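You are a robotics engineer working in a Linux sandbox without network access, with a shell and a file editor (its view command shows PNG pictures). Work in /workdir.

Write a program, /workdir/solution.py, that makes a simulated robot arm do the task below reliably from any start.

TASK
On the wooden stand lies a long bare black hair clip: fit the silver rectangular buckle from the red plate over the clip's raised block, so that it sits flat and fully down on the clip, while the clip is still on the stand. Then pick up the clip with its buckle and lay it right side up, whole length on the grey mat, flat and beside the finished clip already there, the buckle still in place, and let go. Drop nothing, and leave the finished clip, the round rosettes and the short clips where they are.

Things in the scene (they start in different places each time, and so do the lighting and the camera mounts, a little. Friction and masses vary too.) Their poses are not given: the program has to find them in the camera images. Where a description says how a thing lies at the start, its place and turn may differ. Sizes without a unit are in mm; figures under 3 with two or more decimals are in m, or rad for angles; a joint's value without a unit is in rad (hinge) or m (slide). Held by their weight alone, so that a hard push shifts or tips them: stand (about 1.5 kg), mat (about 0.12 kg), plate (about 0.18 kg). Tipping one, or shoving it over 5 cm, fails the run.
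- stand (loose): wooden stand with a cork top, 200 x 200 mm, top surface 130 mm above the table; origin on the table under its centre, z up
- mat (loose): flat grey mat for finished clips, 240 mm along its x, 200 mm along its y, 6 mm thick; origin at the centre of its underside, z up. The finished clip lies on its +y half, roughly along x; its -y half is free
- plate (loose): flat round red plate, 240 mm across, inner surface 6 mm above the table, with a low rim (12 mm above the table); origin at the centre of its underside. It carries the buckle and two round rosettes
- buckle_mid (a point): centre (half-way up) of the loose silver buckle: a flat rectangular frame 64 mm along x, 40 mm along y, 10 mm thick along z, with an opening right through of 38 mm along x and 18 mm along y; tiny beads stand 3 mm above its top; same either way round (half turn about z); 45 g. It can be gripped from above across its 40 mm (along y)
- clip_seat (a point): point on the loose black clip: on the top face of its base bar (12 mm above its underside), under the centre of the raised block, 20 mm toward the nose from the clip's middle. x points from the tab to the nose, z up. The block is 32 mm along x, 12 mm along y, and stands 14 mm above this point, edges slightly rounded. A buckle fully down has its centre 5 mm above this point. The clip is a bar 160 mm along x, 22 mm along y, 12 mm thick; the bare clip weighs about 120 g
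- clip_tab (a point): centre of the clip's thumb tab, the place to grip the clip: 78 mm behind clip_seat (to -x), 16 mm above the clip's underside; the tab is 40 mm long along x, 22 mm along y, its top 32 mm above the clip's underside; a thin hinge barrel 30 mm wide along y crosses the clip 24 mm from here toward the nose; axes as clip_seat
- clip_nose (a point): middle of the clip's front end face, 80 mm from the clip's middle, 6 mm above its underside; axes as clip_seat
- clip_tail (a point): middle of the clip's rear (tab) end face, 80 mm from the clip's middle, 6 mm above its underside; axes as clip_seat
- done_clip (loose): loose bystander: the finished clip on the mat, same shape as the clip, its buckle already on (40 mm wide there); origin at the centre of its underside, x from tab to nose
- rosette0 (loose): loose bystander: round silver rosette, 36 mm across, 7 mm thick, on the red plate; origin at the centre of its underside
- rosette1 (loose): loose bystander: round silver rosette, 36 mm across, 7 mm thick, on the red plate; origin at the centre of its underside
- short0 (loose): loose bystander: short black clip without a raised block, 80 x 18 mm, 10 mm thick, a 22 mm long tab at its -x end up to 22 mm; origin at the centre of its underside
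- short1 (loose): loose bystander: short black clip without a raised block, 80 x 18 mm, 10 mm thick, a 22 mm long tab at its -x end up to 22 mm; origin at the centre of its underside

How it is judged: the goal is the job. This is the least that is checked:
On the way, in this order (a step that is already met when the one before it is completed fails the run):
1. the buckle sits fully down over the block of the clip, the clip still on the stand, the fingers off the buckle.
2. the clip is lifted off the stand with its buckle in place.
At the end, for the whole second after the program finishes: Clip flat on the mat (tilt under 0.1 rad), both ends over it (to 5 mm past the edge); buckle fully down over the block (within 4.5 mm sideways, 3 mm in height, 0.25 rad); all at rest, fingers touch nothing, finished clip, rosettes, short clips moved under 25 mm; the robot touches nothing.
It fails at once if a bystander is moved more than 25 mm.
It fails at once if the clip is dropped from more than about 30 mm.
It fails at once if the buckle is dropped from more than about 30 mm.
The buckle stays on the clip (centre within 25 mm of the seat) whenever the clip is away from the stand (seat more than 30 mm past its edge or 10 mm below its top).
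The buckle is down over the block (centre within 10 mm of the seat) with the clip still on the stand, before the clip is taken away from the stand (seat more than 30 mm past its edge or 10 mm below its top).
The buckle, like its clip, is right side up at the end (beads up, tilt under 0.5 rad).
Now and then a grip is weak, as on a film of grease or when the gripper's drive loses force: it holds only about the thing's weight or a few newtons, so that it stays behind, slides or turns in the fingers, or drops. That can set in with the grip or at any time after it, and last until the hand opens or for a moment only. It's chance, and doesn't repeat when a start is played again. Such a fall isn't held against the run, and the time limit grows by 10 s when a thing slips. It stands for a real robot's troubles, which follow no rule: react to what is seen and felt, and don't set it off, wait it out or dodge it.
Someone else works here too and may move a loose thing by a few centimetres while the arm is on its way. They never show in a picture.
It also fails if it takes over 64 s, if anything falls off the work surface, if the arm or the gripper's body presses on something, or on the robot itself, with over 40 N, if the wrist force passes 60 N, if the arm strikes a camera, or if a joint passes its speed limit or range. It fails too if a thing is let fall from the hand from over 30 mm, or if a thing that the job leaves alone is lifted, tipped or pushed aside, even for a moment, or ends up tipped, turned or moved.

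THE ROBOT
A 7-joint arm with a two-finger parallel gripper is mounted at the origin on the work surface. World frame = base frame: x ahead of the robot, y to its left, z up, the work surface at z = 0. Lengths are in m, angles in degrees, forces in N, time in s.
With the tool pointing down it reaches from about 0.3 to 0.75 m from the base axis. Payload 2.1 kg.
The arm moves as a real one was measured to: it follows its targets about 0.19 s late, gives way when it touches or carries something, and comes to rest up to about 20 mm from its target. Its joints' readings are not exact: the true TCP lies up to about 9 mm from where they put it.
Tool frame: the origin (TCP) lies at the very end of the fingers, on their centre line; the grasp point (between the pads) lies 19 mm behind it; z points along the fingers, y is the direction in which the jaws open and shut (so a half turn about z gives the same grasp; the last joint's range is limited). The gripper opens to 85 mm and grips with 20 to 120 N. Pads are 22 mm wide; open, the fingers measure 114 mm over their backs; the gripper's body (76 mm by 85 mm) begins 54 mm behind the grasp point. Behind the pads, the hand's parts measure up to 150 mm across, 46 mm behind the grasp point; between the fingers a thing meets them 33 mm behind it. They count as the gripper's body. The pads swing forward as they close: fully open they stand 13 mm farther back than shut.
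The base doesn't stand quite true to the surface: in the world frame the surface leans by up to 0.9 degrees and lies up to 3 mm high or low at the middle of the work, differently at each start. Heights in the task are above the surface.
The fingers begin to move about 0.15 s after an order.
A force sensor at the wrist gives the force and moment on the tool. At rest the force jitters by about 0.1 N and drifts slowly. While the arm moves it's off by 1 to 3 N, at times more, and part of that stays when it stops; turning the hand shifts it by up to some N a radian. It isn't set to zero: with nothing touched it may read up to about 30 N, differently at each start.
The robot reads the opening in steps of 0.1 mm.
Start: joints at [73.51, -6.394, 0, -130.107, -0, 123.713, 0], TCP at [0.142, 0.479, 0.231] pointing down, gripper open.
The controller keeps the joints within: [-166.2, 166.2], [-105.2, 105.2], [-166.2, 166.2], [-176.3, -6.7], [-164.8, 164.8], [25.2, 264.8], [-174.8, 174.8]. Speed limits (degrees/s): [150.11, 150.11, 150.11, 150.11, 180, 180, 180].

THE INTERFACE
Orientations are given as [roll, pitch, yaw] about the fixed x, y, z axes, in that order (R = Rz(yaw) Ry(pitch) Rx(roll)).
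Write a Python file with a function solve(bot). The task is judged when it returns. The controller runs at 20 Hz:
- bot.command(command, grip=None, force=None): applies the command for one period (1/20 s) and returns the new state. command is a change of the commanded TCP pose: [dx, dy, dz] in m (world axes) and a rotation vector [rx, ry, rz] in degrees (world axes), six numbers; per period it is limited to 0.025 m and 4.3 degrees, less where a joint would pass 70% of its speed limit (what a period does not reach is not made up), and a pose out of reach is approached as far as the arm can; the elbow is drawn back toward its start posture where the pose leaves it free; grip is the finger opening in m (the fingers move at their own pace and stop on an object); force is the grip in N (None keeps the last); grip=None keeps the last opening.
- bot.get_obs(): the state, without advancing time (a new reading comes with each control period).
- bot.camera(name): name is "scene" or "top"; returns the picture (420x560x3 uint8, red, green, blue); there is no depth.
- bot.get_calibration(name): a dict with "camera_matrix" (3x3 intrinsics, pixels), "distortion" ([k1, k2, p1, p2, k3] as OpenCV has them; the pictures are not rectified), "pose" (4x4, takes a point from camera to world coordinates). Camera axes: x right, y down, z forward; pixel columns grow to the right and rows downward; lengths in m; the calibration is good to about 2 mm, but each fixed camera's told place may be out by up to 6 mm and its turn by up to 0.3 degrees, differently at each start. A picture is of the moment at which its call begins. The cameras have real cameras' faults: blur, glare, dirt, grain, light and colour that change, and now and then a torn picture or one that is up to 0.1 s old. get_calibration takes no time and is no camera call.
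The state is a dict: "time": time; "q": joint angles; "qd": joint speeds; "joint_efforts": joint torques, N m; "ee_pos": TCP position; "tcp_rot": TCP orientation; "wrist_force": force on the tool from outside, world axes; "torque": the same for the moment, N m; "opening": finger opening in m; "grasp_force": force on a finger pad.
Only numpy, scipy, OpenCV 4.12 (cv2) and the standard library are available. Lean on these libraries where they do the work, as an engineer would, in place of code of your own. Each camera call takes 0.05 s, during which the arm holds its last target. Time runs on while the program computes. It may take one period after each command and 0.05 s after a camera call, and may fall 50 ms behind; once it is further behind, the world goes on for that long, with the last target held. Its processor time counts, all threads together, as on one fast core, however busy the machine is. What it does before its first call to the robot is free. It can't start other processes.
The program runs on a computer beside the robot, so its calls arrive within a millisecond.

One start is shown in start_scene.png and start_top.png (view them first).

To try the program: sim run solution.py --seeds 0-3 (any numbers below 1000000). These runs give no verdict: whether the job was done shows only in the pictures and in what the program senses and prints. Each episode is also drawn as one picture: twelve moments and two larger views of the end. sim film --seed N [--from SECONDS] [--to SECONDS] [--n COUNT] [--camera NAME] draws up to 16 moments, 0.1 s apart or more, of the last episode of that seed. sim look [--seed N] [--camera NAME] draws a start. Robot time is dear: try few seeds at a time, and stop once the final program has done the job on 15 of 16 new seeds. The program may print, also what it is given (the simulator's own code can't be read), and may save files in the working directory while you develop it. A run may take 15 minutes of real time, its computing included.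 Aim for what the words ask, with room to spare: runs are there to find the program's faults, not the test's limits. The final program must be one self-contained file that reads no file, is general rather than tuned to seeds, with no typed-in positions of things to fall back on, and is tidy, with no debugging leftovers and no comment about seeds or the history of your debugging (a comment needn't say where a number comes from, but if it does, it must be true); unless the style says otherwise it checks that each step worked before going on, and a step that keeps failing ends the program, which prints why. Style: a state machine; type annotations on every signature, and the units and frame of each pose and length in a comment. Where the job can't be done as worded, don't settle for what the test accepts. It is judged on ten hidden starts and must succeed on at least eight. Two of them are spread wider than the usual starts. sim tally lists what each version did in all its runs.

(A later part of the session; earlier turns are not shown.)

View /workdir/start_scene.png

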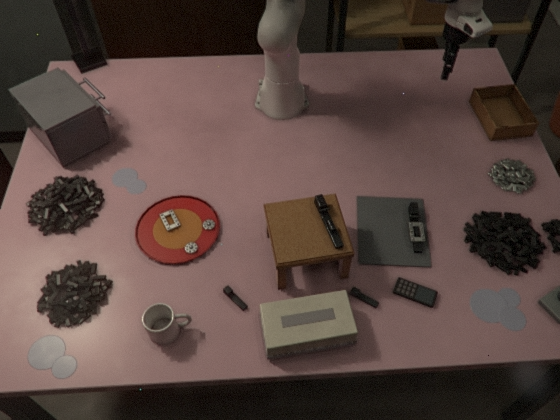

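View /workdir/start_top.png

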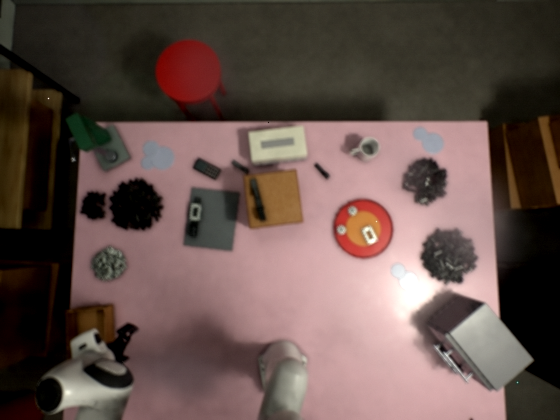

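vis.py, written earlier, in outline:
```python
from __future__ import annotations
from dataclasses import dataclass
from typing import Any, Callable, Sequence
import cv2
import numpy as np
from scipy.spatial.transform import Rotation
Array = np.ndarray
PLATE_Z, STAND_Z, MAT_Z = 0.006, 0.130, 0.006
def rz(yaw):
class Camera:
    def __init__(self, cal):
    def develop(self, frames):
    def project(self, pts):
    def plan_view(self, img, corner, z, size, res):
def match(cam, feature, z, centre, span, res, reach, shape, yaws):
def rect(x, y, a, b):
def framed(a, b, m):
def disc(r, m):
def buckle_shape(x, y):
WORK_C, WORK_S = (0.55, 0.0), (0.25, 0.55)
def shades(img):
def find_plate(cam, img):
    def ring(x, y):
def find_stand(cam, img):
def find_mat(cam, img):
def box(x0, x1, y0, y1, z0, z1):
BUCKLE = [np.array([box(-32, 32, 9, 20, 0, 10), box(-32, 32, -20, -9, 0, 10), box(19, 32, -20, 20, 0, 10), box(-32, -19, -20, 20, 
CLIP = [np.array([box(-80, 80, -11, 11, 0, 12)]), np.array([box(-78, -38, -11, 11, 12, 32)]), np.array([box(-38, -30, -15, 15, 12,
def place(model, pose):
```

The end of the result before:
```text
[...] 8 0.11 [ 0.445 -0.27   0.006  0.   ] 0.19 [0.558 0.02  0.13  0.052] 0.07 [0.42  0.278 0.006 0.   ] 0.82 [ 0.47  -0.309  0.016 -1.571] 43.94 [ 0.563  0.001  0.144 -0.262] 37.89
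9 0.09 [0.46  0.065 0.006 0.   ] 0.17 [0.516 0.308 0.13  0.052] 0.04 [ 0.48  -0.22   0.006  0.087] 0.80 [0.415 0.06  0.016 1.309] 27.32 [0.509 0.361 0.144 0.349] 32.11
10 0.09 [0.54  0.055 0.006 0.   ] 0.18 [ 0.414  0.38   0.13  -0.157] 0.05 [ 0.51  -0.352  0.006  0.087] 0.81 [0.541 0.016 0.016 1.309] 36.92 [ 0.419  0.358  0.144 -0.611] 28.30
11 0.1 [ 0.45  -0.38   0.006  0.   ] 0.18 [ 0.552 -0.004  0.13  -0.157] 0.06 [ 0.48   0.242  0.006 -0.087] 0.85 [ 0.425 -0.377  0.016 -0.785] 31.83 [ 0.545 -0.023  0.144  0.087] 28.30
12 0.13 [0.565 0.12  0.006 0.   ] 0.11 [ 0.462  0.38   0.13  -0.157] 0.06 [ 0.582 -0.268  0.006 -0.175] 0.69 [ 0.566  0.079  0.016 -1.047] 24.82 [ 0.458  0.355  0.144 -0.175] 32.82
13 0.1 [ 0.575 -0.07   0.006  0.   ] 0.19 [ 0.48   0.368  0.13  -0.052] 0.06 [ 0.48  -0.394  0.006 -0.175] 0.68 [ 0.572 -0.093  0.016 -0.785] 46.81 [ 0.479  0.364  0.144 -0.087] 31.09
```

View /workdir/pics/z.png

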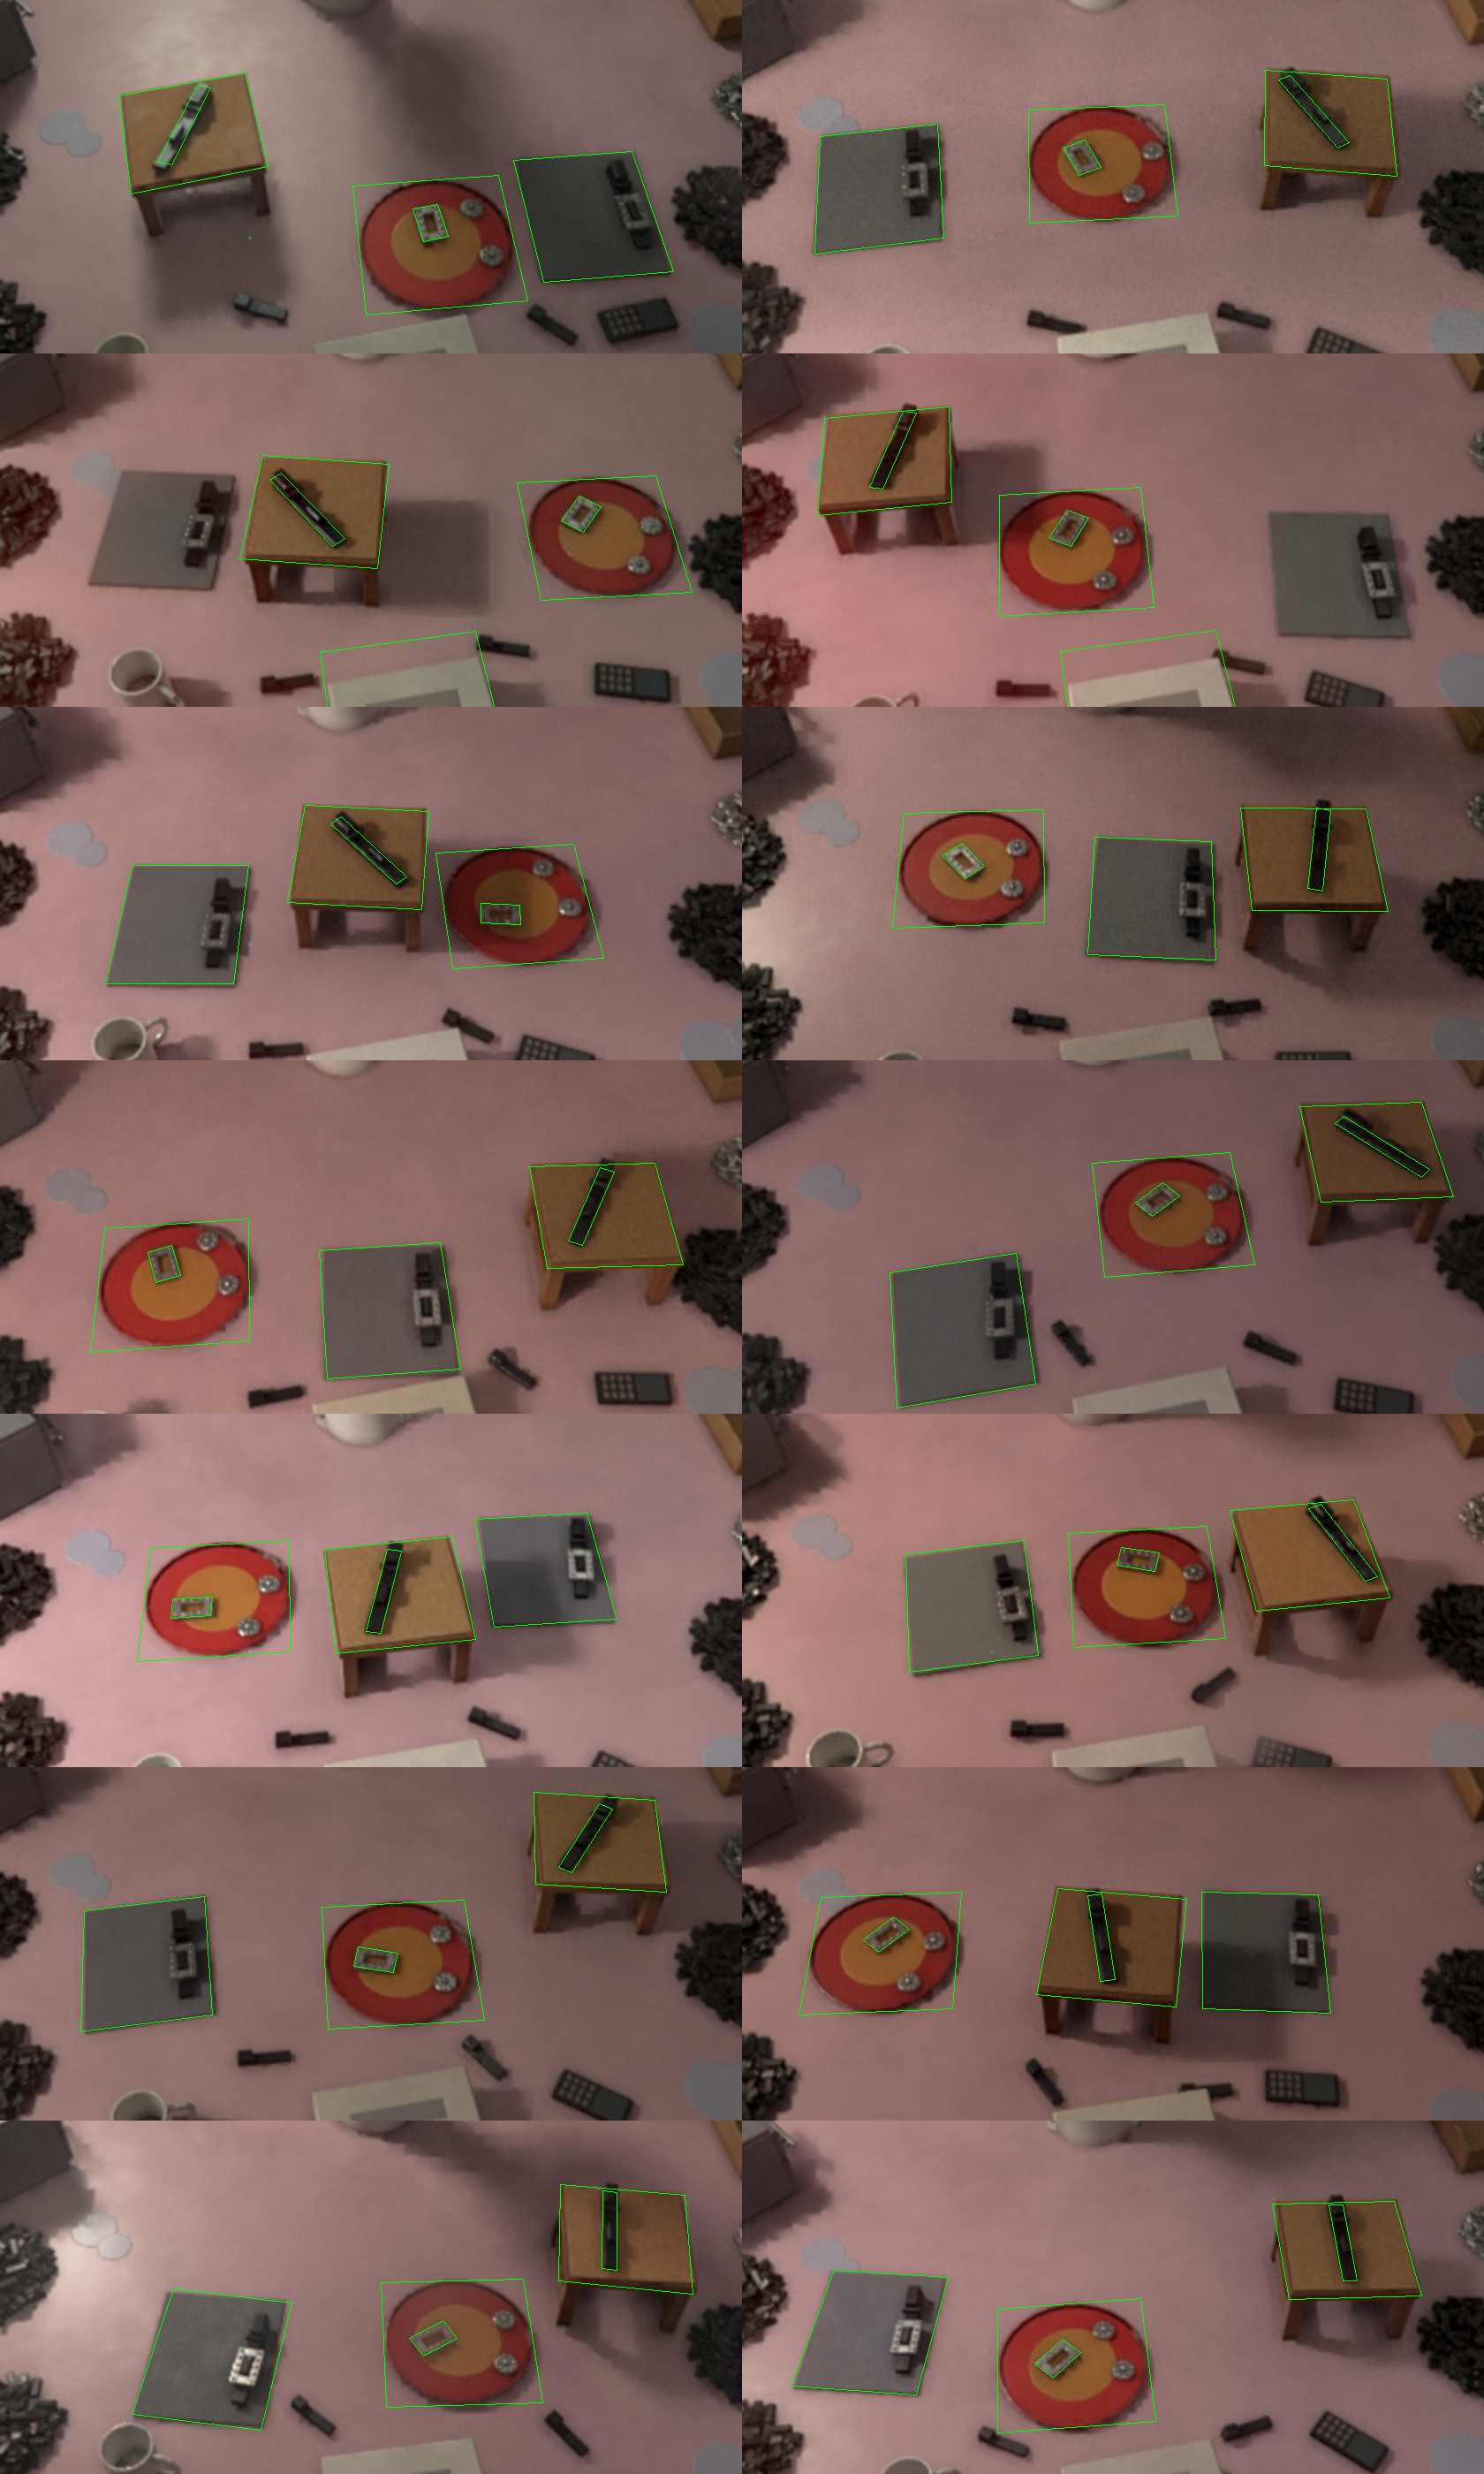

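```bash
cd /workdir; cat > e1_body.py <<'E'
import pickle
def solve(bot):
    cam=Camera(bot.get_calibration('scene')); log=[]; shots=[]
    def look(tag):
        fr=[bot.camera('scene') for _ in range(3)]; shots.append((tag,fr,bot.get_obs())); return cam.develop(fr)
    img=look('start')
    p,_=find_plate(cam,img); st,_=find_stand(cam,img)
    b,sb=match(cam,img[...,2].copy(),.016,p,(.085,.085),.002,.046,buckle_shape,np.radians(np.arange(-90,90,7.5)))
    c,sc=match(cam,img[...,2]-img[...,0],.144,st,(.07,.07),.003,.095,framed(.165,.026,.01),np.radians(np.arange(-90,90,5)))
    o=bot.get_obs(); cmd=np.array([*o['ee_pos'],np.radians(o['tcp_rot'][2])])
    def step(d,tag,**k):
        nonlocal cmd
        cmd=cmd+d; o=bot.command([*d[:3],0,0,np.degrees(d[3])],**k); log.append((tag,cmd.copy(),o)); return o
    def go(t,T,hold,tag,**k):
        a=cmd.copy(); n=int(T*20)
        for i in range(1,n+1):
            u=i/n; step(a+(np.array(t)-a)*(3*u*u-2*u**3)-cmd,tag,**k)
        for i in range(int(hold*20)): o=step(np.zeros(4),tag+'_h',**k)
        return o
    go([b[0],b[1],.23,b[3]],2.2,1,'far',grip=.066)
    o=go([b[0],b[1],.06,b[3]],1.2,1,'down'); look('hover')
    for d in ([.003,0,0,0],[.003,0,0,0],[-.003,0,0,0],[-.003,0,0,0],[0,.003,0,0],[0,.003,0,0],[0,-.003,0,0],[0,-.003,0,0]):
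        o=go(cmd+d,.1,.6,'small')
    e=np.array([b[0],b[1],.035,0])-np.array([*o['ee_pos'],0]); o=go(cmd+e,.5,.8,'corr'); look('low')
    f0=o['wrist_force'][2]
    for i in range(80):
        o=step(np.array([0,0,-.001,0]),'touch')
        if o['wrist_force'][2]-f0>6: break
    go(cmd,.05,.5,'pressed'); look('touch')
    go(cmd+[0,0,.008,0],.2,.6,'rise')
    go(cmd,.05,1.2,'close',grip=0.0,force=40); look('closed')
    go(cmd+[0,0,.05,0],.7,.6,'lift'); look('lifted')
    go([*cmd[:2],.23,cmd[3]],1,.05,'up')
    s=c[:2]+.02*np.array([np.cos(c[3]),np.sin(c[3])])
    go([*s,.23,c[3]],1.6,.5,'over'); look('over')
    o=go([*s,.18,c[3]],.7,.8,'near'); look('near')
    pickle.dump(dict(log=log,shots=shots,cal=bot.get_calibration('scene')),open('data/e1.pkl','wb'))
E
cat vis.py e1_body.py > e1.py; sim run e1.py --seeds 1; python3 - <<'E'
import pickle,numpy as np,cv2
from vis import *
np.set_printoptions(precision=1,suppress=True,linewidth=200)
d=pickle.load(open('data/e1.pkl','rb'))
for i,(tag,c,o) in enumerate(d['log']):
  if i%3==0 or tag in('touch','close_h'): print(f"{o['time']:.2f} {tag:9s}",c[:3]*1e3,(o['ee_pos']-c[:3])*1e3,np.array([o['tcp_rot'][0]%360-180,o['tcp_rot'][1],o['tcp_rot'][2]-np.degrees(c[3])]),o['wrist_force'],round(o['opening']*1e3,1),round(o['grasp_force']))
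cam=Camera(d['cal']); t=[]
for tag,fr,o in d['shots'][1:]:
  im=cam.develop(fr); u=cam.project(o['ee_pos']); x,y=np.int32(u)
  z=cv2.resize((255*(np.clip(im[y-60:y+30,x-40:x+40,::-1],0,255)/255)**.6).astype('uint8'),None,fx=6,fy=6,interpolation=cv2.INTER_CUBIC)
  cv2.circle(z,tuple(np.int32((u-[x-40,y-60]+.5)*6)),3,(0,255,0),-1); t.append(z)
t.append(t[0]*0)
cv2.imwrite('pics/z.png',np.vstack([np.hstack(t[:4]),np.hstack(t[4:8])]))
E
```

View /workdir/pics/z.png

```text
seed 1: ran (25.52 s, 0.07 s of it while the program computed)
  peaks (forces smoothed over 0.04 s; joint_speed as a share of its limit): {'wrist_N': 8.56, 'joint_speed': 0.2}
seed 1 drawn, picture: /workdir/pics/film_15_1.png
1 run
0.27 far       [142.5 478.5 228.6] [-0.6  0.6 -0. ] [0.  0.3 0.1] [ 0.9 -6.1 -2.8] 85.4 0
0.42 far       [151.9 470.3 228.7] [-9.8  8.7 -0. ] [0.  0.3 1.5] [ 0.5 -5.7 -2.7] 79.8 0
0.57 far       [171.3 453.4 228.7] [-22.8  22.7  -1.1] [0.1 0.4 3.6] [ 0.4 -5.1 -2. ] 66.0 0
0.72 far       [198.9 429.3 228.8] [-31.8  35.3  -4. ] [0.2 0.8 5.4] [ 0.5 -5.3 -3.8] 66.0 0
0.87 far       [233.1 399.4 228.9] [-36.7  43.6  -5.5] [0.3 1.1 6.6] [ 0.3 -5.3 -3.6] 66.0 0
1.02 far       [272.3 365.2 229. ] [-39.7  47.9  -4.7] [0.2 1.1 7.6] [ 0.8 -6.2 -2.3] 66.0 0
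1.17 far       [314.8 328.1 229.2] [-42.2  49.3  -3.3] [0.2 1.  8.3] [-0.3 -6.3 -3.8] 66.0 0
1.32 far       [358.9 289.6 229.3] [-44.6  48.5  -2.1] [0.2 0.9 8.6] [ 0.8 -6.2 -1.8] 66.0 0
1.47 far       [403.  251.  229.5] [-48.6  44.8  -2.5] [0.3 0.9 8.6] [ 1.6 -5.3 -3.9] 66.0 0
1.62 far       [445.5 213.9 229.6] [-54.2  39.4  -1.4] [0.6 0.7 8.1] [-0.1 -5.1 -3.9] 66.0 0
1.77 far       [484.7 179.7 229.7] [-54.3  34.3   1.6] [0.5 0.2 7.6] [-0.1 -6.  -2.5] 66.0 0
1.92 far       [518.9 149.8 229.8] [-49.7  28.5   2.9] [ 0.  -0.2  6.8] [ 1.  -6.4 -1.9] 66.0 0
2.07 far       [546.5 125.7 229.9] [-41.8  23.2   2.1] [-0.1 -0.6  5.5] [ 0.7 -6.3 -2.8] 66.0 0
2.22 far       [565.9 108.8 230. ] [-30.1  16.3   0.3] [-0.3 -1.   3.9] [ 1.8 -6.4 -3.4] 66.0 0
2.37 far       [575.3 100.6 230. ] [-16.8   6.5  -1.9] [-0.5 -1.   2.2] [ 1.5 -6.3 -2.6] 66.0 0
2.52 far_h     [576. 100. 230.] [-3.8 -3.9 -3.4] [-0.8 -0.9  0.6] [ 1.1 -6.6 -2.3] 66.0 0
2.67 far_h     [576. 100. 230.] [ 0.7 -5.4 -4.3] [-0.9 -0.8  0.3] [ 0.9 -6.3 -2.7] 66.0 0
2.82 far_h     [576. 100. 230.] [ 0.9 -2.8 -4.2] [-0.8 -0.8  0.6] [ 0.3 -6.  -2.6] 66.0 0
2.97 far_h     [576. 100. 230.] [ 1.  -1.5 -4.2] [-0.6 -0.8  0.6] [ 0.4 -6.  -2.7] 66.0 0
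3.12 far_h     [576. 100. 230.] [ 1.2 -1.4 -4.4] [-0.5 -0.7  0.6] [ 0.6 -6.1 -2.7] 66.0 0
3.27 far_h     [576. 100. 230.] [ 1.3 -1.3 -4.6] [-0.4 -0.7  0.6] [ 0.6 -6.  -2.8] 66.0 0
3.42 far_h     [576. 100. 230.] [ 1.3 -0.8 -4.7] [-0.2 -0.7  0.6] [ 0.7 -5.9 -2.6] 66.0 0
3.57 down      [576.  100.  222.7] [ 1.3 -0.4  2.4] [-0.1 -0.7  0.6] [ 0.6 -6.  -3.1] 66.0 0
3.72 down      [576.  100.  203.4] [ 0.9 -0.3 19.8] [-0.1 -0.5  0.7] [ 0.6 -6.1 -2.3] 66.0 0
3.87 down      [576.  100.  176.2] [-0.8 -1.  36. ] [-0.2  0.2  0.6] [ 0.3 -6.  -2.2] 66.0 0
4.02 down      [576. 100. 145.] [-0.3 -1.9 42.7] [-0.5  0.4  0.6] [ 0.4 -5.8 -2.6] 66.0 0
4.17 down      [576.  100.  113.8] [-0.5 -2.3 41.1] [-0.8  0.5  0.5] [ 0.4 -6.  -2.8] 66.0 0
4.32 down      [576.  100.   86.6] [-1.2 -2.2 34.7] [-0.9  0.6  0.3] [ 1.1 -6.4 -3.3] 66.0 0
4.47 down      [576.  100.   67.3] [-1.7 -2.3 24.5] [-1.   0.8  0.1] [ 0.6 -5.9 -3.4] 66.0 0
4.62 down      [576. 100.  60.] [-1.8 -2.5  9.8] [-1.1  0.9 -0. ] [ 0.9 -6.1 -3.2] 66.0 0
4.77 down_h    [576. 100.  60.] [-2.2 -2.8 -2. ] [-1.1  1.  -0. ] [ 0.7 -6.  -3.4] 66.0 0
4.92 down_h    [576. 100.  60.] [-2.3 -2.6 -3.6] [-0.9  1.1 -0.1] [ 0.8 -6.1 -2.8] 66.0 0
5.07 down_h    [576. 100.  60.] [-2.1 -2.2 -3.8] [-0.8  1.  -0.1] [ 0.6 -6.3 -2.7] 66.0 0
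5.22 down_h    [576. 100.  60.] [-2.2 -1.7 -4. ] [-0.6  1.  -0.1] [ 0.7 -5.9 -2.6] 66.0 0
5.37 down_h    [576. 100.  60.] [-2.3 -1.2 -4.2] [-0.5  1.  -0.1] [ 0.6 -6.  -2.5] 66.0 0
5.52 down_h    [576. 100.  60.] [-2.3 -0.9 -4.3] [-0.3  1.  -0.2] [ 0.6 -6.2 -2.4] 66.0 0
5.82 small     [577.5 100.   60. ] [-3.9 -0.3 -4.5] [-0.1  1.  -0.2] [ 0.5 -6.2 -2.7] 66.0 0
5.97 small_h   [579. 100.  60.] [-5.3 -0.2 -4.5] [-0.1  1.  -0.2] [ 0.1 -6.1 -2.7] 66.0 0
6.12 small_h   [579. 100.  60.] [-4.6  0.1 -4. ] [ 0.   1.  -0.2] [ 0.6 -6.  -2.7] 66.0 0
6.27 small_h   [579. 100.  60.] [-4.3 -0.1 -3.9] [ 0.1  0.9 -0.2] [ 0.3 -6.  -2.8] 66.0 0
6.42 small_h   [579. 100.  60.] [-4.3 -0.1 -4. ] [ 0.1  1.  -0.1] [ 0.3 -6.1 -2.8] 66.0 0
6.57 small     [582. 100.  60.] [-7.3 -0.1 -4. ] [ 0.1  1.  -0. ] [ 0.4 -5.9 -2.9] 66.0 0
6.72 small_h   [582. 100.  60.] [-6.  -0.  -3.1] [0.1 0.8 0. ] [ 0.3 -6.4 -2.6] 66.0 0
6.87 small_h   [582. 100.  60.] [-4.7 -0.1 -2.3] [0.2 0.7 0.1] [ 0.8 -5.9 -2.8] 66.0 0
7.02 small_h   [582. 100.  60.] [-4.6 -0.2 -2.2] [0.2 0.7 0.1] [ 0.8 -6.  -2.7] 66.0 0
7.17 small_h   [582. 100.  60.] [-4.6 -0.1 -2.3] [0.2 0.7 0.2] [ 0.6 -6.1 -2.8] 66.0 0
7.32 small_h   [579. 100.  60.] [-1.7 -0.1 -2.4] [0.2 0.7 0.3] [ 0.6 -6.2 -2.6] 66.0 0
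7.47 small_h   [579. 100.  60.] [-1.7  0.2 -2.4] [0.2 0.7 0.4] [ 0.6 -6.2 -2.6] 66.0 0
7.62 small_h   [579. 100.  60.] [-1.8  0.3 -2.5] [0.2 0.7 0.4] [ 0.4 -6.  -2.8] 66.0 0
7.77 small_h   [579. 100.  60.] [-1.8  0.3 -2.5] [0.2 0.7 0.5] [ 0.6 -6.1 -2.6] 66.0 0
7.92 small     [577.5 100.   60. ] [-0.3  0.2 -2.5] [0.2 0.7 0.5] [ 0.5 -6.2 -2.7] 66.0 0
8.07 small_h   [576. 100.  60.] [ 1.1  0.2 -2.6] [0.2 0.7 0.6] [ 0.6 -6.  -2.7] 66.0 0
8.22 small_h   [576. 100.  60.] [ 1.1  0.6 -2.6] [0.3 0.7 0.7] [ 0.7 -5.9 -2.8] 66.0 0
8.37 small_h   [576. 100.  60.] [ 1.1  0.6 -2.6] [0.3 0.7 0.7] [ 0.5 -6.1 -2.5] 66.0 0
8.52 small_h   [576. 100.  60.] [ 1.1  0.6 -2.6] [0.3 0.7 0.7] [ 0.4 -6.1 -2.6] 66.0 0
8.67 small     [576. 103.  60.] [ 1.  -2.5 -2.7] [0.3 0.8 0.8] [ 0.4 -6.1 -2.6] 66.0 0
8.82 small_h   [576. 103.  60.] [ 0.8 -1.1 -2.7] [0.3 0.8 0.8] [ 0.5 -6.3 -2.6] 66.0 0
8.97 small_h   [576. 103.  60.] [ 0.5  0.6 -2.7] [0.3 0.8 0.8] [ 0.5 -6.1 -2.8] 66.0 0
9.12 small_h   [576. 103.  60.] [ 0.4  0.8 -2.7] [0.3 0.8 0.8] [ 0.5 -6.1 -2.8] 66.0 0
9.27 small_h   [576. 103.  60.] [ 0.5  0.5 -2.7] [0.3 0.8 0.8] [ 0.7 -6.  -2.8] 66.0 0
9.42 small_h   [576. 106.  60.] [ 0.5 -2.4 -2.7] [0.3 0.8 0.8] [ 0.6 -6.2 -2.8] 66.0 0
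9.57 small_h   [576. 106.  60.] [ 0.1 -0.5 -2.8] [0.3 0.8 0.8] [ 0.7 -6.  -2.6] 66.0 0
9.72 small_h   [576. 106.  60.] [-0.1  0.6 -2.8] [0.3 0.8 0.8] [ 0.8 -6.  -2.6] 66.0 0
9.87 small_h   [576. 106.  60.] [-0.1  0.5 -2.8] [0.3 0.8 0.8] [ 0.7 -6.1 -2.7] 66.0 0
10.02 small     [576.  104.5  60. ] [-0.1  1.9 -2.8] [0.3 0.8 0.8] [ 0.6 -6.  -2.9] 66.0 0
10.17 small_h   [576. 103.  60.] [ 0.1  2.6 -2.8] [0.3 0.8 0.8] [ 0.6 -5.9 -2.3] 66.0 0
10.32 small_h   [576. 103.  60.] [ 0.4  0.6 -2.8] [0.2 0.8 0.6] [ 0.8 -6.4 -2.8] 66.0 0
10.47 small_h   [576. 103.  60.] [ 0.5 -0.  -2.8] [0.2 0.8 0.6] [ 0.7 -6.2 -2.8] 66.0 0
10.62 small_h   [576. 103.  60.] [ 0.4  0.3 -2.8] [0.2 0.8 0.6] [ 0.9 -6.  -2.8] 66.0 0
10.77 small     [576. 100.  60.] [ 0.4  3.6 -2.8] [0.3 0.8 0.6] [ 0.7 -6.1 -2.8] 66.0 0
10.92 small_h   [576. 100.  60.] [ 0.6  2.2 -2.8] [0.2 0.8 0.5] [ 0.8 -5.9 -2.8] 66.0 0
11.07 small_h   [576. 100.  60.] [ 1.   0.4 -2.8] [0.2 0.8 0.4] [ 0.7 -6.  -2.7] 66.0 0
11.22 small_h   [576. 100.  60.] [ 1.   0.2 -2.8] [0.2 0.8 0.4] [ 0.8 -6.  -2.7] 66.0 0
11.37 small_h   [576. 100.  60.] [ 0.9  0.6 -2.8] [0.2 0.8 0.4] [ 0.8 -6.  -2.8] 66.0 0
11.52 corr      [575.8  99.9  55.2] [1.1 0.9 2. ] [0.2 0.8 0.5] [ 0.8 -6.2 -2.7] 66.0 0
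11.67 corr      [575.4  99.6  45.6] [ 0.9  0.9 10.9] [0.2 0.8 0.5] [ 0.5 -6.5 -2.6] 66.0 0
11.82 corr      [575.1  99.4  38.4] [ 0.1  0.6 12.7] [0.2 0.8 0.4] [ 0.7 -6.  -2.4] 66.0 0
11.97 corr_h    [575.1  99.4  37.8] [-1.   0.2  4.6] [0.2 0.9 0.4] [ 0.9 -6.6 -2.9] 66.0 0
12.12 corr_h    [575.1  99.4  37.8] [-1.7 -0.  -0.6] [0.2 1.  0.4] [ 0.7 -6.  -3.2] 66.0 0
12.27 corr_h    [575.1  99.4  37.8] [-1.8  0.1 -1.1] [0.2 1.  0.4] [ 0.6 -6.1 -2.9] 66.0 0
12.42 corr_h    [575.1  99.4  37.8] [-1.7  0.1 -1.1] [0.2 1.  0.5] [ 0.6 -6.3 -2.6] 66.0 0
12.57 corr_h    [575.1  99.4  37.8] [-1.7  0.1 -1.1] [0.2 1.  0.5] [ 0.7 -6.1 -2.5] 66.0 0
12.87 touch     [575.1  99.4  36.8] [-1.7  0.  -0.1] [0.2 1.  0.5] [ 0.6 -6.1 -2.6] 66.0 0
12.92 touch     [575.1  99.4  35.8] [-1.7  0.1  0.9] [0.2 1.  0.5] [ 0.5 -6.1 -2.5] 66.0 0
12.97 touch     [575.1  99.4  34.8] [-1.7  0.1  1.9] [0.2 1.  0.5] [ 0.6 -6.  -2.5] 66.0 0
13.02 touch     [575.1  99.4  33.8] [-1.6  0.1  2.9] [0.2 1.  0.5] [ 0.6 -6.3 -2.5] 66.0 0
13.07 touch     [575.1  99.4  32.8] [-1.6  0.1  3.9] [0.2 0.9 0.5] [ 0.6 -6.2 -2.4] 66.0 0
13.12 touch     [575.1  99.4  31.8] [-1.5  0.1  4.7] [0.2 0.9 0.5] [ 0.6 -6.  -2.4] 66.0 0
13.17 touch     [575.1  99.4  30.8] [-1.4  0.1  5.3] [0.2 0.9 0.5] [ 0.5 -5.9 -2.3] 66.0 0
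13.22 touch     [575.1  99.4  29.8] [-1.3  0.1  5.6] [0.2 0.9 0.5] [ 0.8 -6.3 -2.2] 66.0 0
13.27 touch     [575.1  99.4  28.8] [-1.3  0.1  5.8] [0.2 0.9 0.5] [ 0.9 -5.7 -2.6] 66.0 0
13.32 touch     [575.1  99.4  27.8] [-1.4  0.   5.8] [0.2 0.9 0.5] [ 0.8 -5.7 -2.6] 66.0 0
13.37 touch     [575.1  99.4  26.8] [-1.4  0.   5.7] [0.2 0.9 0.5] [ 0.8 -6.  -2.5] 66.0 0
13.42 touch     [575.1  99.4  25.8] [-1.5 -0.   5.4] [0.2 0.9 0.5] [ 0.6 -6.3 -2.7] 66.0 0
13.47 touch     [575.1  99.4  24.8] [-1.5 -0.   5.3] [0.2 0.9 0.5] [ 0.7 -6.2 -2.5] 66.0 0
13.52 touch     [575.1  99.4  23.8] [-1.6 -0.1  5.1] [0.2 0.9 0.5] [ 0.7 -5.9 -2.6] 66.0 0
13.57 touch     [575.1  99.4  22.8] [-1.7 -0.1  4.9] [0.2 0.9 0.5] [ 0.7 -6.2 -2.6] 66.0 0
13.62 touch     [575.1  99.4  21.8] [-1.8 -0.1  4.8] [0.2 0.9 0.5] [ 0.5 -6.2 -2.9] 66.0 0
13.67 touch     [575.1  99.4  20.8] [-1.8 -0.1  4.8] [0.2 0.9 0.5] [ 1.  -6.  -2.8] 66.0 0
13.72 touch     [575.1  99.4  19.8] [-1.9 -0.1  4.8] [0.2 0.9 0.5] [ 0.4 -6.1 -3. ] 66.0 0
13.77 touch     [575.1  99.4  18.8] [-1.9 -0.2  4.8] [0.2 0.9 0.5] [ 0.9 -6.  -2.9] 66.0 0
13.82 touch     [575.1  99.4  17.8] [-2.  -0.1  4.8] [0.1 0.9 0.5] [ 1.  -6.3 -3.1] 66.0 0
13.87 touch     [575.1  99.4  16.8] [-2.  -0.2  4.8] [0.1 0.9 0.5] [ 0.8 -5.9 -3. ] 66.0 0
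13.92 touch     [575.1  99.4  15.8] [-2.1 -0.2  4.9] [0.1 0.9 0.5] [ 0.5 -6.  -2.8] 66.0 0
13.97 touch     [575.1  99.4  14.8] [-2.1 -0.2  4.9] [0.1 0.9 0.5] [ 0.4 -5.9 -2.8] 66.0 0
14.02 touch     [575.1  99.4  13.8] [-2.2 -0.2  4.9] [0.1 0.9 0.5] [ 0.7 -6.3 -2.9] 66.0 0
14.07 touch     [575.1  99.4  12.8] [-2.2 -0.2  5. ] [0.1 0.9 0.5] [ 0.5 -6.2 -2.5] 66.0 0
14.12 touch     [575.1  99.4  11.8] [-2.3 -0.2  5. ] [0.1 0.9 0.5] [ 0.8 -6.1 -2.8] 66.0 0
14.17 touch     [575.1  99.4  10.8] [-2.4 -0.2  4.9] [0.1 0.9 0.5] [ 0.9 -6.1 -2.2] 66.0 0
14.22 touch     [575.1  99.4   9.8] [-2.4 -0.3  5. ] [0.1 0.9 0.5] [ 0.8 -6.2 -2.7] 66.0 0
14.27 touch     [575.1  99.4   8.8] [-2.5 -0.3  4.9] [0.1 0.9 0.5] [ 0.6 -6.2 -2.6] 66.0 0
14.32 touch     [575.1  99.4   7.8] [-2.6 -0.4  4.9] [0.1 0.9 0.5] [ 0.4 -6.1 -2.8] 66.0 0
14.37 touch     [575.1  99.4   6.8] [-2.7 -0.4  4.9] [0.1 0.9 0.5] [ 0.4 -6.1 -2.7] 66.0 0
14.42 touch     [575.1  99.4   5.8] [-2.7 -0.4  4.9] [0.1 0.9 0.5] [ 0.4 -6.1 -3. ] 66.0 0
14.47 touch     [575.1  99.4   4.8] [-2.8 -0.4  5. ] [0.1 0.9 0.5] [ 0.4 -5.7 -3. ] 66.0 0
14.52 touch     [575.1  99.4   3.8] [-2.9 -0.4  4.9] [0.1 0.9 0.5] [ 0.4 -5.9 -2.8] 66.0 0
14.57 touch     [575.1  99.4   2.8] [-3.  -0.4  5. ] [0.1 0.9 0.5] [ 0.4 -6.  -2.9] 66.0 0
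14.62 touch     [575.1  99.4   1.8] [-3.1 -0.5  4.9] [0.1 0.9 0.5] [ 0.7 -5.9 -2.8] 66.0 0
14.67 touch     [575.1  99.4   0.8] [-3.1 -0.5  5. ] [0.1 0.9 0.5] [ 0.7 -6.1 -2.7] 66.0 0
14.72 touch     [575.1  99.4  -0.2] [-3.2 -0.5  4.9] [0.1 0.9 0.5] [ 0.7 -6.2 -2.6] 66.0 0
14.77 touch     [575.1  99.4  -1.2] [-3.3 -0.6  5. ] [0.1 0.9 0.5] [ 0.7 -6.  -2.9] 66.0 0
14.82 touch     [575.1  99.4  -2.2] [-3.4 -0.6  4.9] [0.1 0.9 0.5] [ 0.6 -6.2 -2.8] 66.0 0
14.87 touch     [575.1  99.4  -3.2] [-3.5 -0.6  5. ] [0.1 0.9 0.5] [ 0.5 -6.1 -2.7] 66.0 0
14.92 touch     [575.1  99.4  -4.2] [-3.5 -0.7  5.2] [0.1 0.9 0.5] [-3.6 -5.7  8.2] 66.0 6
14.97 pressed   [575.1  99.4  -4.2] [-3.3 -0.6  5.3] [0.1 0.9 0.5] [-0.8 -6.2  2. ] 66.0 3
15.12 pressed_h [575.1  99.4  -4.2] [-3.3 -0.6  5.3] [0.1 0.9 0.5] [-1.1 -6.2  1.4] 66.0 2
15.27 pressed_h [575.1  99.4  -4.2] [-3.3 -0.6  5.3] [0.1 0.9 0.5] [-1.1 -6.2  1.3] 66.0 2
15.42 pressed_h [575.1  99.4  -4.2] [-3.3 -0.6  5.3] [0.1 0.9 0.5] [-0.9 -6.3  1.3] 66.0 2
15.72 rise      [575.1  99.4  -0.2] [-3.4 -0.7  1.3] [0.1 0.9 0.5] [-0.9 -6.3  1.3] 66.0 2
15.87 rise_h    [575.1  99.4   3.8] [-3.3 -0.6 -2.6] [0.1 0.9 0.6] [-0.9 -6.4  0.3] 66.0 1
16.02 rise_h    [575.1  99.4   3.8] [-3.3 -0.7 -2.6] [0.1 0.9 0.5] [-0.8 -6.3  0.2] 66.0 1
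16.17 rise_h    [575.1  99.4   3.8] [-3.3 -0.7 -2.6] [0.1 0.9 0.5] [-0.8 -6.3  0.2] 66.0 1
16.32 rise_h    [575.1  99.4   3.8] [-3.3 -0.6 -2.6] [0.1 0.9 0.5] [-0.9 -6.2  0.2] 66.0 1
16.47 close     [575.1  99.4   3.8] [-3.3 -0.7 -2.6] [0.1 0.9 0.5] [-0.9 -6.3  0.2] 66.0 1
16.52 close_h   [575.1  99.4   3.8] [-3.3 -0.6 -2.6] [0.1 0.9 0.5] [-1.  -6.4  0.1] 66.0 1
16.57 close_h   [575.1  99.4   3.8] [-3.3 -0.6 -2.6] [0.1 0.9 0.5] [-1.  -6.4  0.2] 66.0 1
16.62 close_h   [575.1  99.4   3.8] [-2.2 -1.5 -1.3] [-0.   0.7  0.6] [ 1.4 -6.4 -1.4] 60.2 0
16.67 close_h   [575.1  99.4   3.8] [-1.1 -2.4  0.1] [-0.   0.6  0.6] [-0.  -8.4  2.6] 52.9 3
16.72 close_h   [575.1  99.4   3.8] [-0.2 -3.2  1.3] [-0.1  0.4  0.5] [-0.  -8.2  3.3] 45.5 3
16.77 close_h   [575.1  99.4   3.8] [ 0.6 -3.9  2.4] [-0.1  0.3  0.4] [-0.8 -7.2 -1.6] 38.7 43
16.82 close_h   [575.1  99.4   3.8] [ 0.9 -3.9  2.9] [-0.1  0.3  0.4] [ 0.7 -6.4 -2.9] 38.7 42
16.87 close_h   [575.1  99.4   3.8] [ 0.5 -3.4  2.4] [-0.   0.3  0.5] [-1.  -9.2  9.1] 38.7 45
16.92 close_h   [575.1  99.4   3.8] [ 0.5 -3.3  2.4] [-0.1  0.3  0.5] [ 1.  -6.9 -1.3] 38.7 42
16.97 close_h   [575.1  99.4   3.8] [ 0.5 -3.3  2.4] [-0.1  0.3  0.5] [ 0.6 -7.1  1.3] 38.7 43
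17.02 close_h   [575.1  99.4   3.8] [ 0.5 -3.3  2.4] [-0.1  0.3  0.5] [ 0.8 -7.1  0. ] 38.7 43
17.07 close_h   [575.1  99.4   3.8] [ 0.5 -3.3  2.4] [-0.1  0.3  0.5] [ 0.7 -7.1  0.2] 38.7 43
17.12 close_h   [575.1  99.4   3.8] [ 0.5 -3.3  2.4] [-0.1  0.3  0.5] [ 0.8 -7.1  0.3] 38.7 43
17.17 close_h   [575.1  99.4   3.8] [ 0.5 -3.3  2.4] [-0.1  0.3  0.5] [ 0.7 -7.3  0.3] 38.7 43
17.22 close_h   [575.1  99.4   3.8] [ 0.5 -3.3  2.4] [-0.1  0.3  0.5] [ 0.7 -7.2  0.4] 38.7 43
17.27 close_h   [575.1  99.4   3.8] [ 0.5 -3.3  2.4] [-0.1  0.3  0.5] [ 0.8 -7.1  0.3] 38.7 43
17.32 close_h   [575.1  99.4   3.8] [ 0.5 -3.3  2.4] [-0.1  0.3  0.5] [ 0.7 -7.1  0.4] 38.7 43
17.37 close_h   [575.1  99.4   3.8] [ 0.5 -3.3  2.4] [-0.1  0.3  0.5] [ 0.8 -7.2  0.3] 38.7 43
17.42 close_h   [575.1  99.4   3.8] [ 0.5 -3.3  2.4] [-0.1  0.3  0.5] [ 0.7 -7.   0.3] 38.7 43
17.47 close_h   [575.1  99.4   3.8] [ 0.5 -3.3  2.4] [-0.1  0.3  0.5] [ 0.7 -7.1  0.3] 38.7 43
17.52 close_h   [575.1  99.4   3.8] [ 0.5 -3.3  2.4] [-0.1  0.3  0.5] [ 0.8 -7.1  0.3] 38.7 43
17.57 close_h   [575.1  99.4   3.8] [ 0.5 -3.3  2.4] [-0.1  0.3  0.5] [ 0.7 -7.1  0.4] 38.7 43
17.62 close_h   [575.1  99.4   3.8] [ 0.5 -3.3  2.4] [-0.1  0.3  0.5] [ 0.7 -7.   0.3] 38.7 43
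17.67 close_h   [575.1  99.4   3.8] [ 0.5 -3.3  2.4] [-0.1  0.3  0.5] [ 0.7 -7.   0.4] 38.7 43
17.97 lift      [575.1  99.4   9.7] [ 0.5 -3.3 -3.5] [-0.1  0.3  0.5] [ 0.8 -7.   0.4] 38.7 43
18.12 lift      [575.1  99.4  23.5] [  0.6  -3.1 -17.1] [-0.   0.3  0.5] [ 0.8 -6.5 -3.4] 38.7 42
18.27 lift      [575.1  99.4  39.2] [  2.3  -0.9 -29.1] [ 0.  -0.   0.7] [ 0.9 -6.  -3.8] 38.7 42
18.42 lift      [575.1  99.4  51. ] [  4.6   0.4 -28.7] [ 0.1 -0.4  0.7] [ 0.6 -6.3 -3.6] 38.7 42
18.57 lift_h    [575.1  99.4  53.8] [  6.    0.8 -15.6] [ 0.2 -0.5  0.7] [ 0.2 -6.5 -2.6] 38.7 42
18.72 lift_h    [575.1  99.4  53.8] [ 7.1  1.1 -5.7] [ 0.2 -0.7  0.7] [ 0.7 -6.5 -2.7] 38.7 42
18.87 lift_h    [575.1  99.4  53.8] [ 7.1  1.1 -4.6] [ 0.2 -0.7  0.7] [ 0.6 -6.3 -3.2] 38.7 42
19.02 lift_h    [575.1  99.4  53.8] [ 6.9  1.1 -4.7] [ 0.2 -0.7  0.7] [ 0.7 -6.4 -3.5] 38.7 42
19.32 up        [575.1  99.4  55.1] [ 6.9  1.1 -6. ] [ 0.2 -0.7  0.7] [ 0.8 -6.4 -3.4] 38.7 42
19.47 up        [575.1  99.4  72.1] [  6.7   1.1 -23. ] [ 0.2 -0.6  0.7] [ 0.6 -6.5 -3.7] 38.7 42
19.62 up        [575.1  99.4 103.4] [  5.2   0.9 -48.3] [ 0.2 -0.3  0.7] [ 0.1 -6.1 -4.6] 38.7 42
19.77 up        [575.1  99.4 141.9] [  5.2   1.3 -62.7] [ 0.3 -0.   0.8] [ 1.2 -6.8 -4.6] 38.7 42
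19.92 up        [575.1  99.4 180.4] [  6.6   2.  -61. ] [0.3 0.  0.8] [ 0.7 -6.5 -3.3] 38.7 42
20.07 up        [575.1  99.4 211.7] [  6.4   2.5 -47.9] [ 0.4 -0.1  0.8] [-0.2 -6.4 -2.3] 38.7 42
20.22 up        [575.1  99.4 228.7] [  4.9   2.6 -27.6] [ 0.5 -0.4  0.9] [ 0.2 -5.3 -2. ] 38.7 42
20.37 over      [574.8  98.3 230. ] [ 4.   3.6 -6.6] [ 0.6 -0.7  1. ] [ 0.6 -6.3 -1.7] 38.7 42
20.52 over      [570.5  83.5 230. ] [ 7.8 17.6 -2.1] [ 0.6 -0.8  2. ] [ 0.7 -5.5 -3.3] 38.7 42
20.67 over      [561.9  54.1 230. ] [16.3 38.2 -3.6] [ 0.6 -0.5  3.3] [ 0.4 -4.8 -2.9] 38.7 42
20.82 over      [550.2  13.7 230. ] [24.9 52.4 -7.1] [0.4 0.  3.9] [ 0.8 -5.3 -3.8] 38.7 42
20.97 over      [536.3 -33.9 230. ] [29.6 58.3 -8.4] [0.1 0.6 3.8] [ 0.7 -5.8 -3.7] 38.7 42
21.12 over      [521.4 -85.2 230. ] [30.2 59.4 -6.9] [-0.   0.9  3.9] [ 0.8 -5.2 -3.4] 38.7 42
21.27 over      [ 506.5 -136.5  230. ] [27.5 57.1 -4.7] [-0.   1.1  3.8] [ 0.8 -5.5 -3.9] 38.7 42
21.42 over      [ 492.7 -184.2  230. ] [22.9 52.3 -3.4] [0.  1.2 3.5] [ 0.5 -6.1 -2.8] 38.7 42
21.57 over      [ 480.9 -224.6  230. ] [17.8 44.5 -2.9] [0.1 1.2 2.9] [ 0.3 -7.5 -2.9] 38.7 42
21.72 over      [ 472.4 -254.   230. ] [ 9.9 33.8 -2.9] [0.2 1.2 2.1] [ 0.5 -7.2 -1.9] 38.7 42
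21.87 over      [ 468.1 -268.8  230. ] [ 0.5 19.8 -2.8] [0.2 1.1 0.9] [-0.1 -7.7 -2.8] 38.7 42
22.02 over_h    [ 467.8 -269.8  230. ] [-6.8  5.5 -2.3] [ 0.2  1.  -0.4] [-0.2 -6.9 -3.3] 38.7 42
22.17 over_h    [ 467.8 -269.8  230. ] [-7.7  2.5 -2.1] [ 0.1  0.9 -0.7] [ 0.5 -6.2 -3.2] 38.7 42
22.32 over_h    [ 467.8 -269.8  230. ] [-6.3  4.4 -2.3] [ 0.1  1.  -0.4] [ 0.7 -6.2 -3.2] 38.7 42
22.62 near      [ 467.8 -269.8  229.3] [-5.8  5.1 -1.9] [ 0.1  1.  -0.3] [ 0.5 -5.9 -3.1] 38.7 42
22.77 near      [ 467.8 -269.8  220.1] [-5.8  4.7  7.1] [ 0.1  1.  -0.3] [ 0.4 -5.9 -2.8] 38.7 42
22.92 near      [ 467.8 -269.8  205. ] [-4.   3.3 18.4] [-0.   0.8 -0.4] [ 0.7 -5.8 -2.6] 38.7 42
23.07 near      [ 467.8 -269.8  189.9] [-1.9  1.3 21.8] [-0.3  0.8 -0.4] [ 0.7 -5.8 -2.9] 38.7 42
23.22 near      [ 467.8 -269.8  180.7] [-1.6  0.4 13.9] [-0.5  1.  -0.4] [ 1.4 -6.3 -3.5] 38.7 42
23.37 near_h    [ 467.8 -269.8  180. ] [-2.1  0.1  1.1] [-0.7  1.3 -0.4] [ 0.3 -6.3 -3.9] 38.7 42
23.52 near_h    [ 467.8 -269.8  180. ] [-2.1 -0.  -3.1] [-0.7  1.4 -0.3] [ 0.7 -5.9 -3.6] 38.7 42
23.67 near_h    [ 467.8 -269.8  180. ] [-1.9 -0.2 -3.1] [-0.7  1.4 -0.4] [ 0.5 -5.9 -3.3] 38.7 42
23.82 near_h    [ 467.8 -269.8  180. ] [-1.9 -0.1 -3.1] [-0.6  1.4 -0.4] [ 0.4 -5.9 -3.1] 38.7 42
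23.97 near_h    [ 467.8 -269.8  180. ] [-1.8 -0.  -3.2] [-0.6  1.4 -0.4] [ 0.7 -5.7 -3.1] 38.7 42
```

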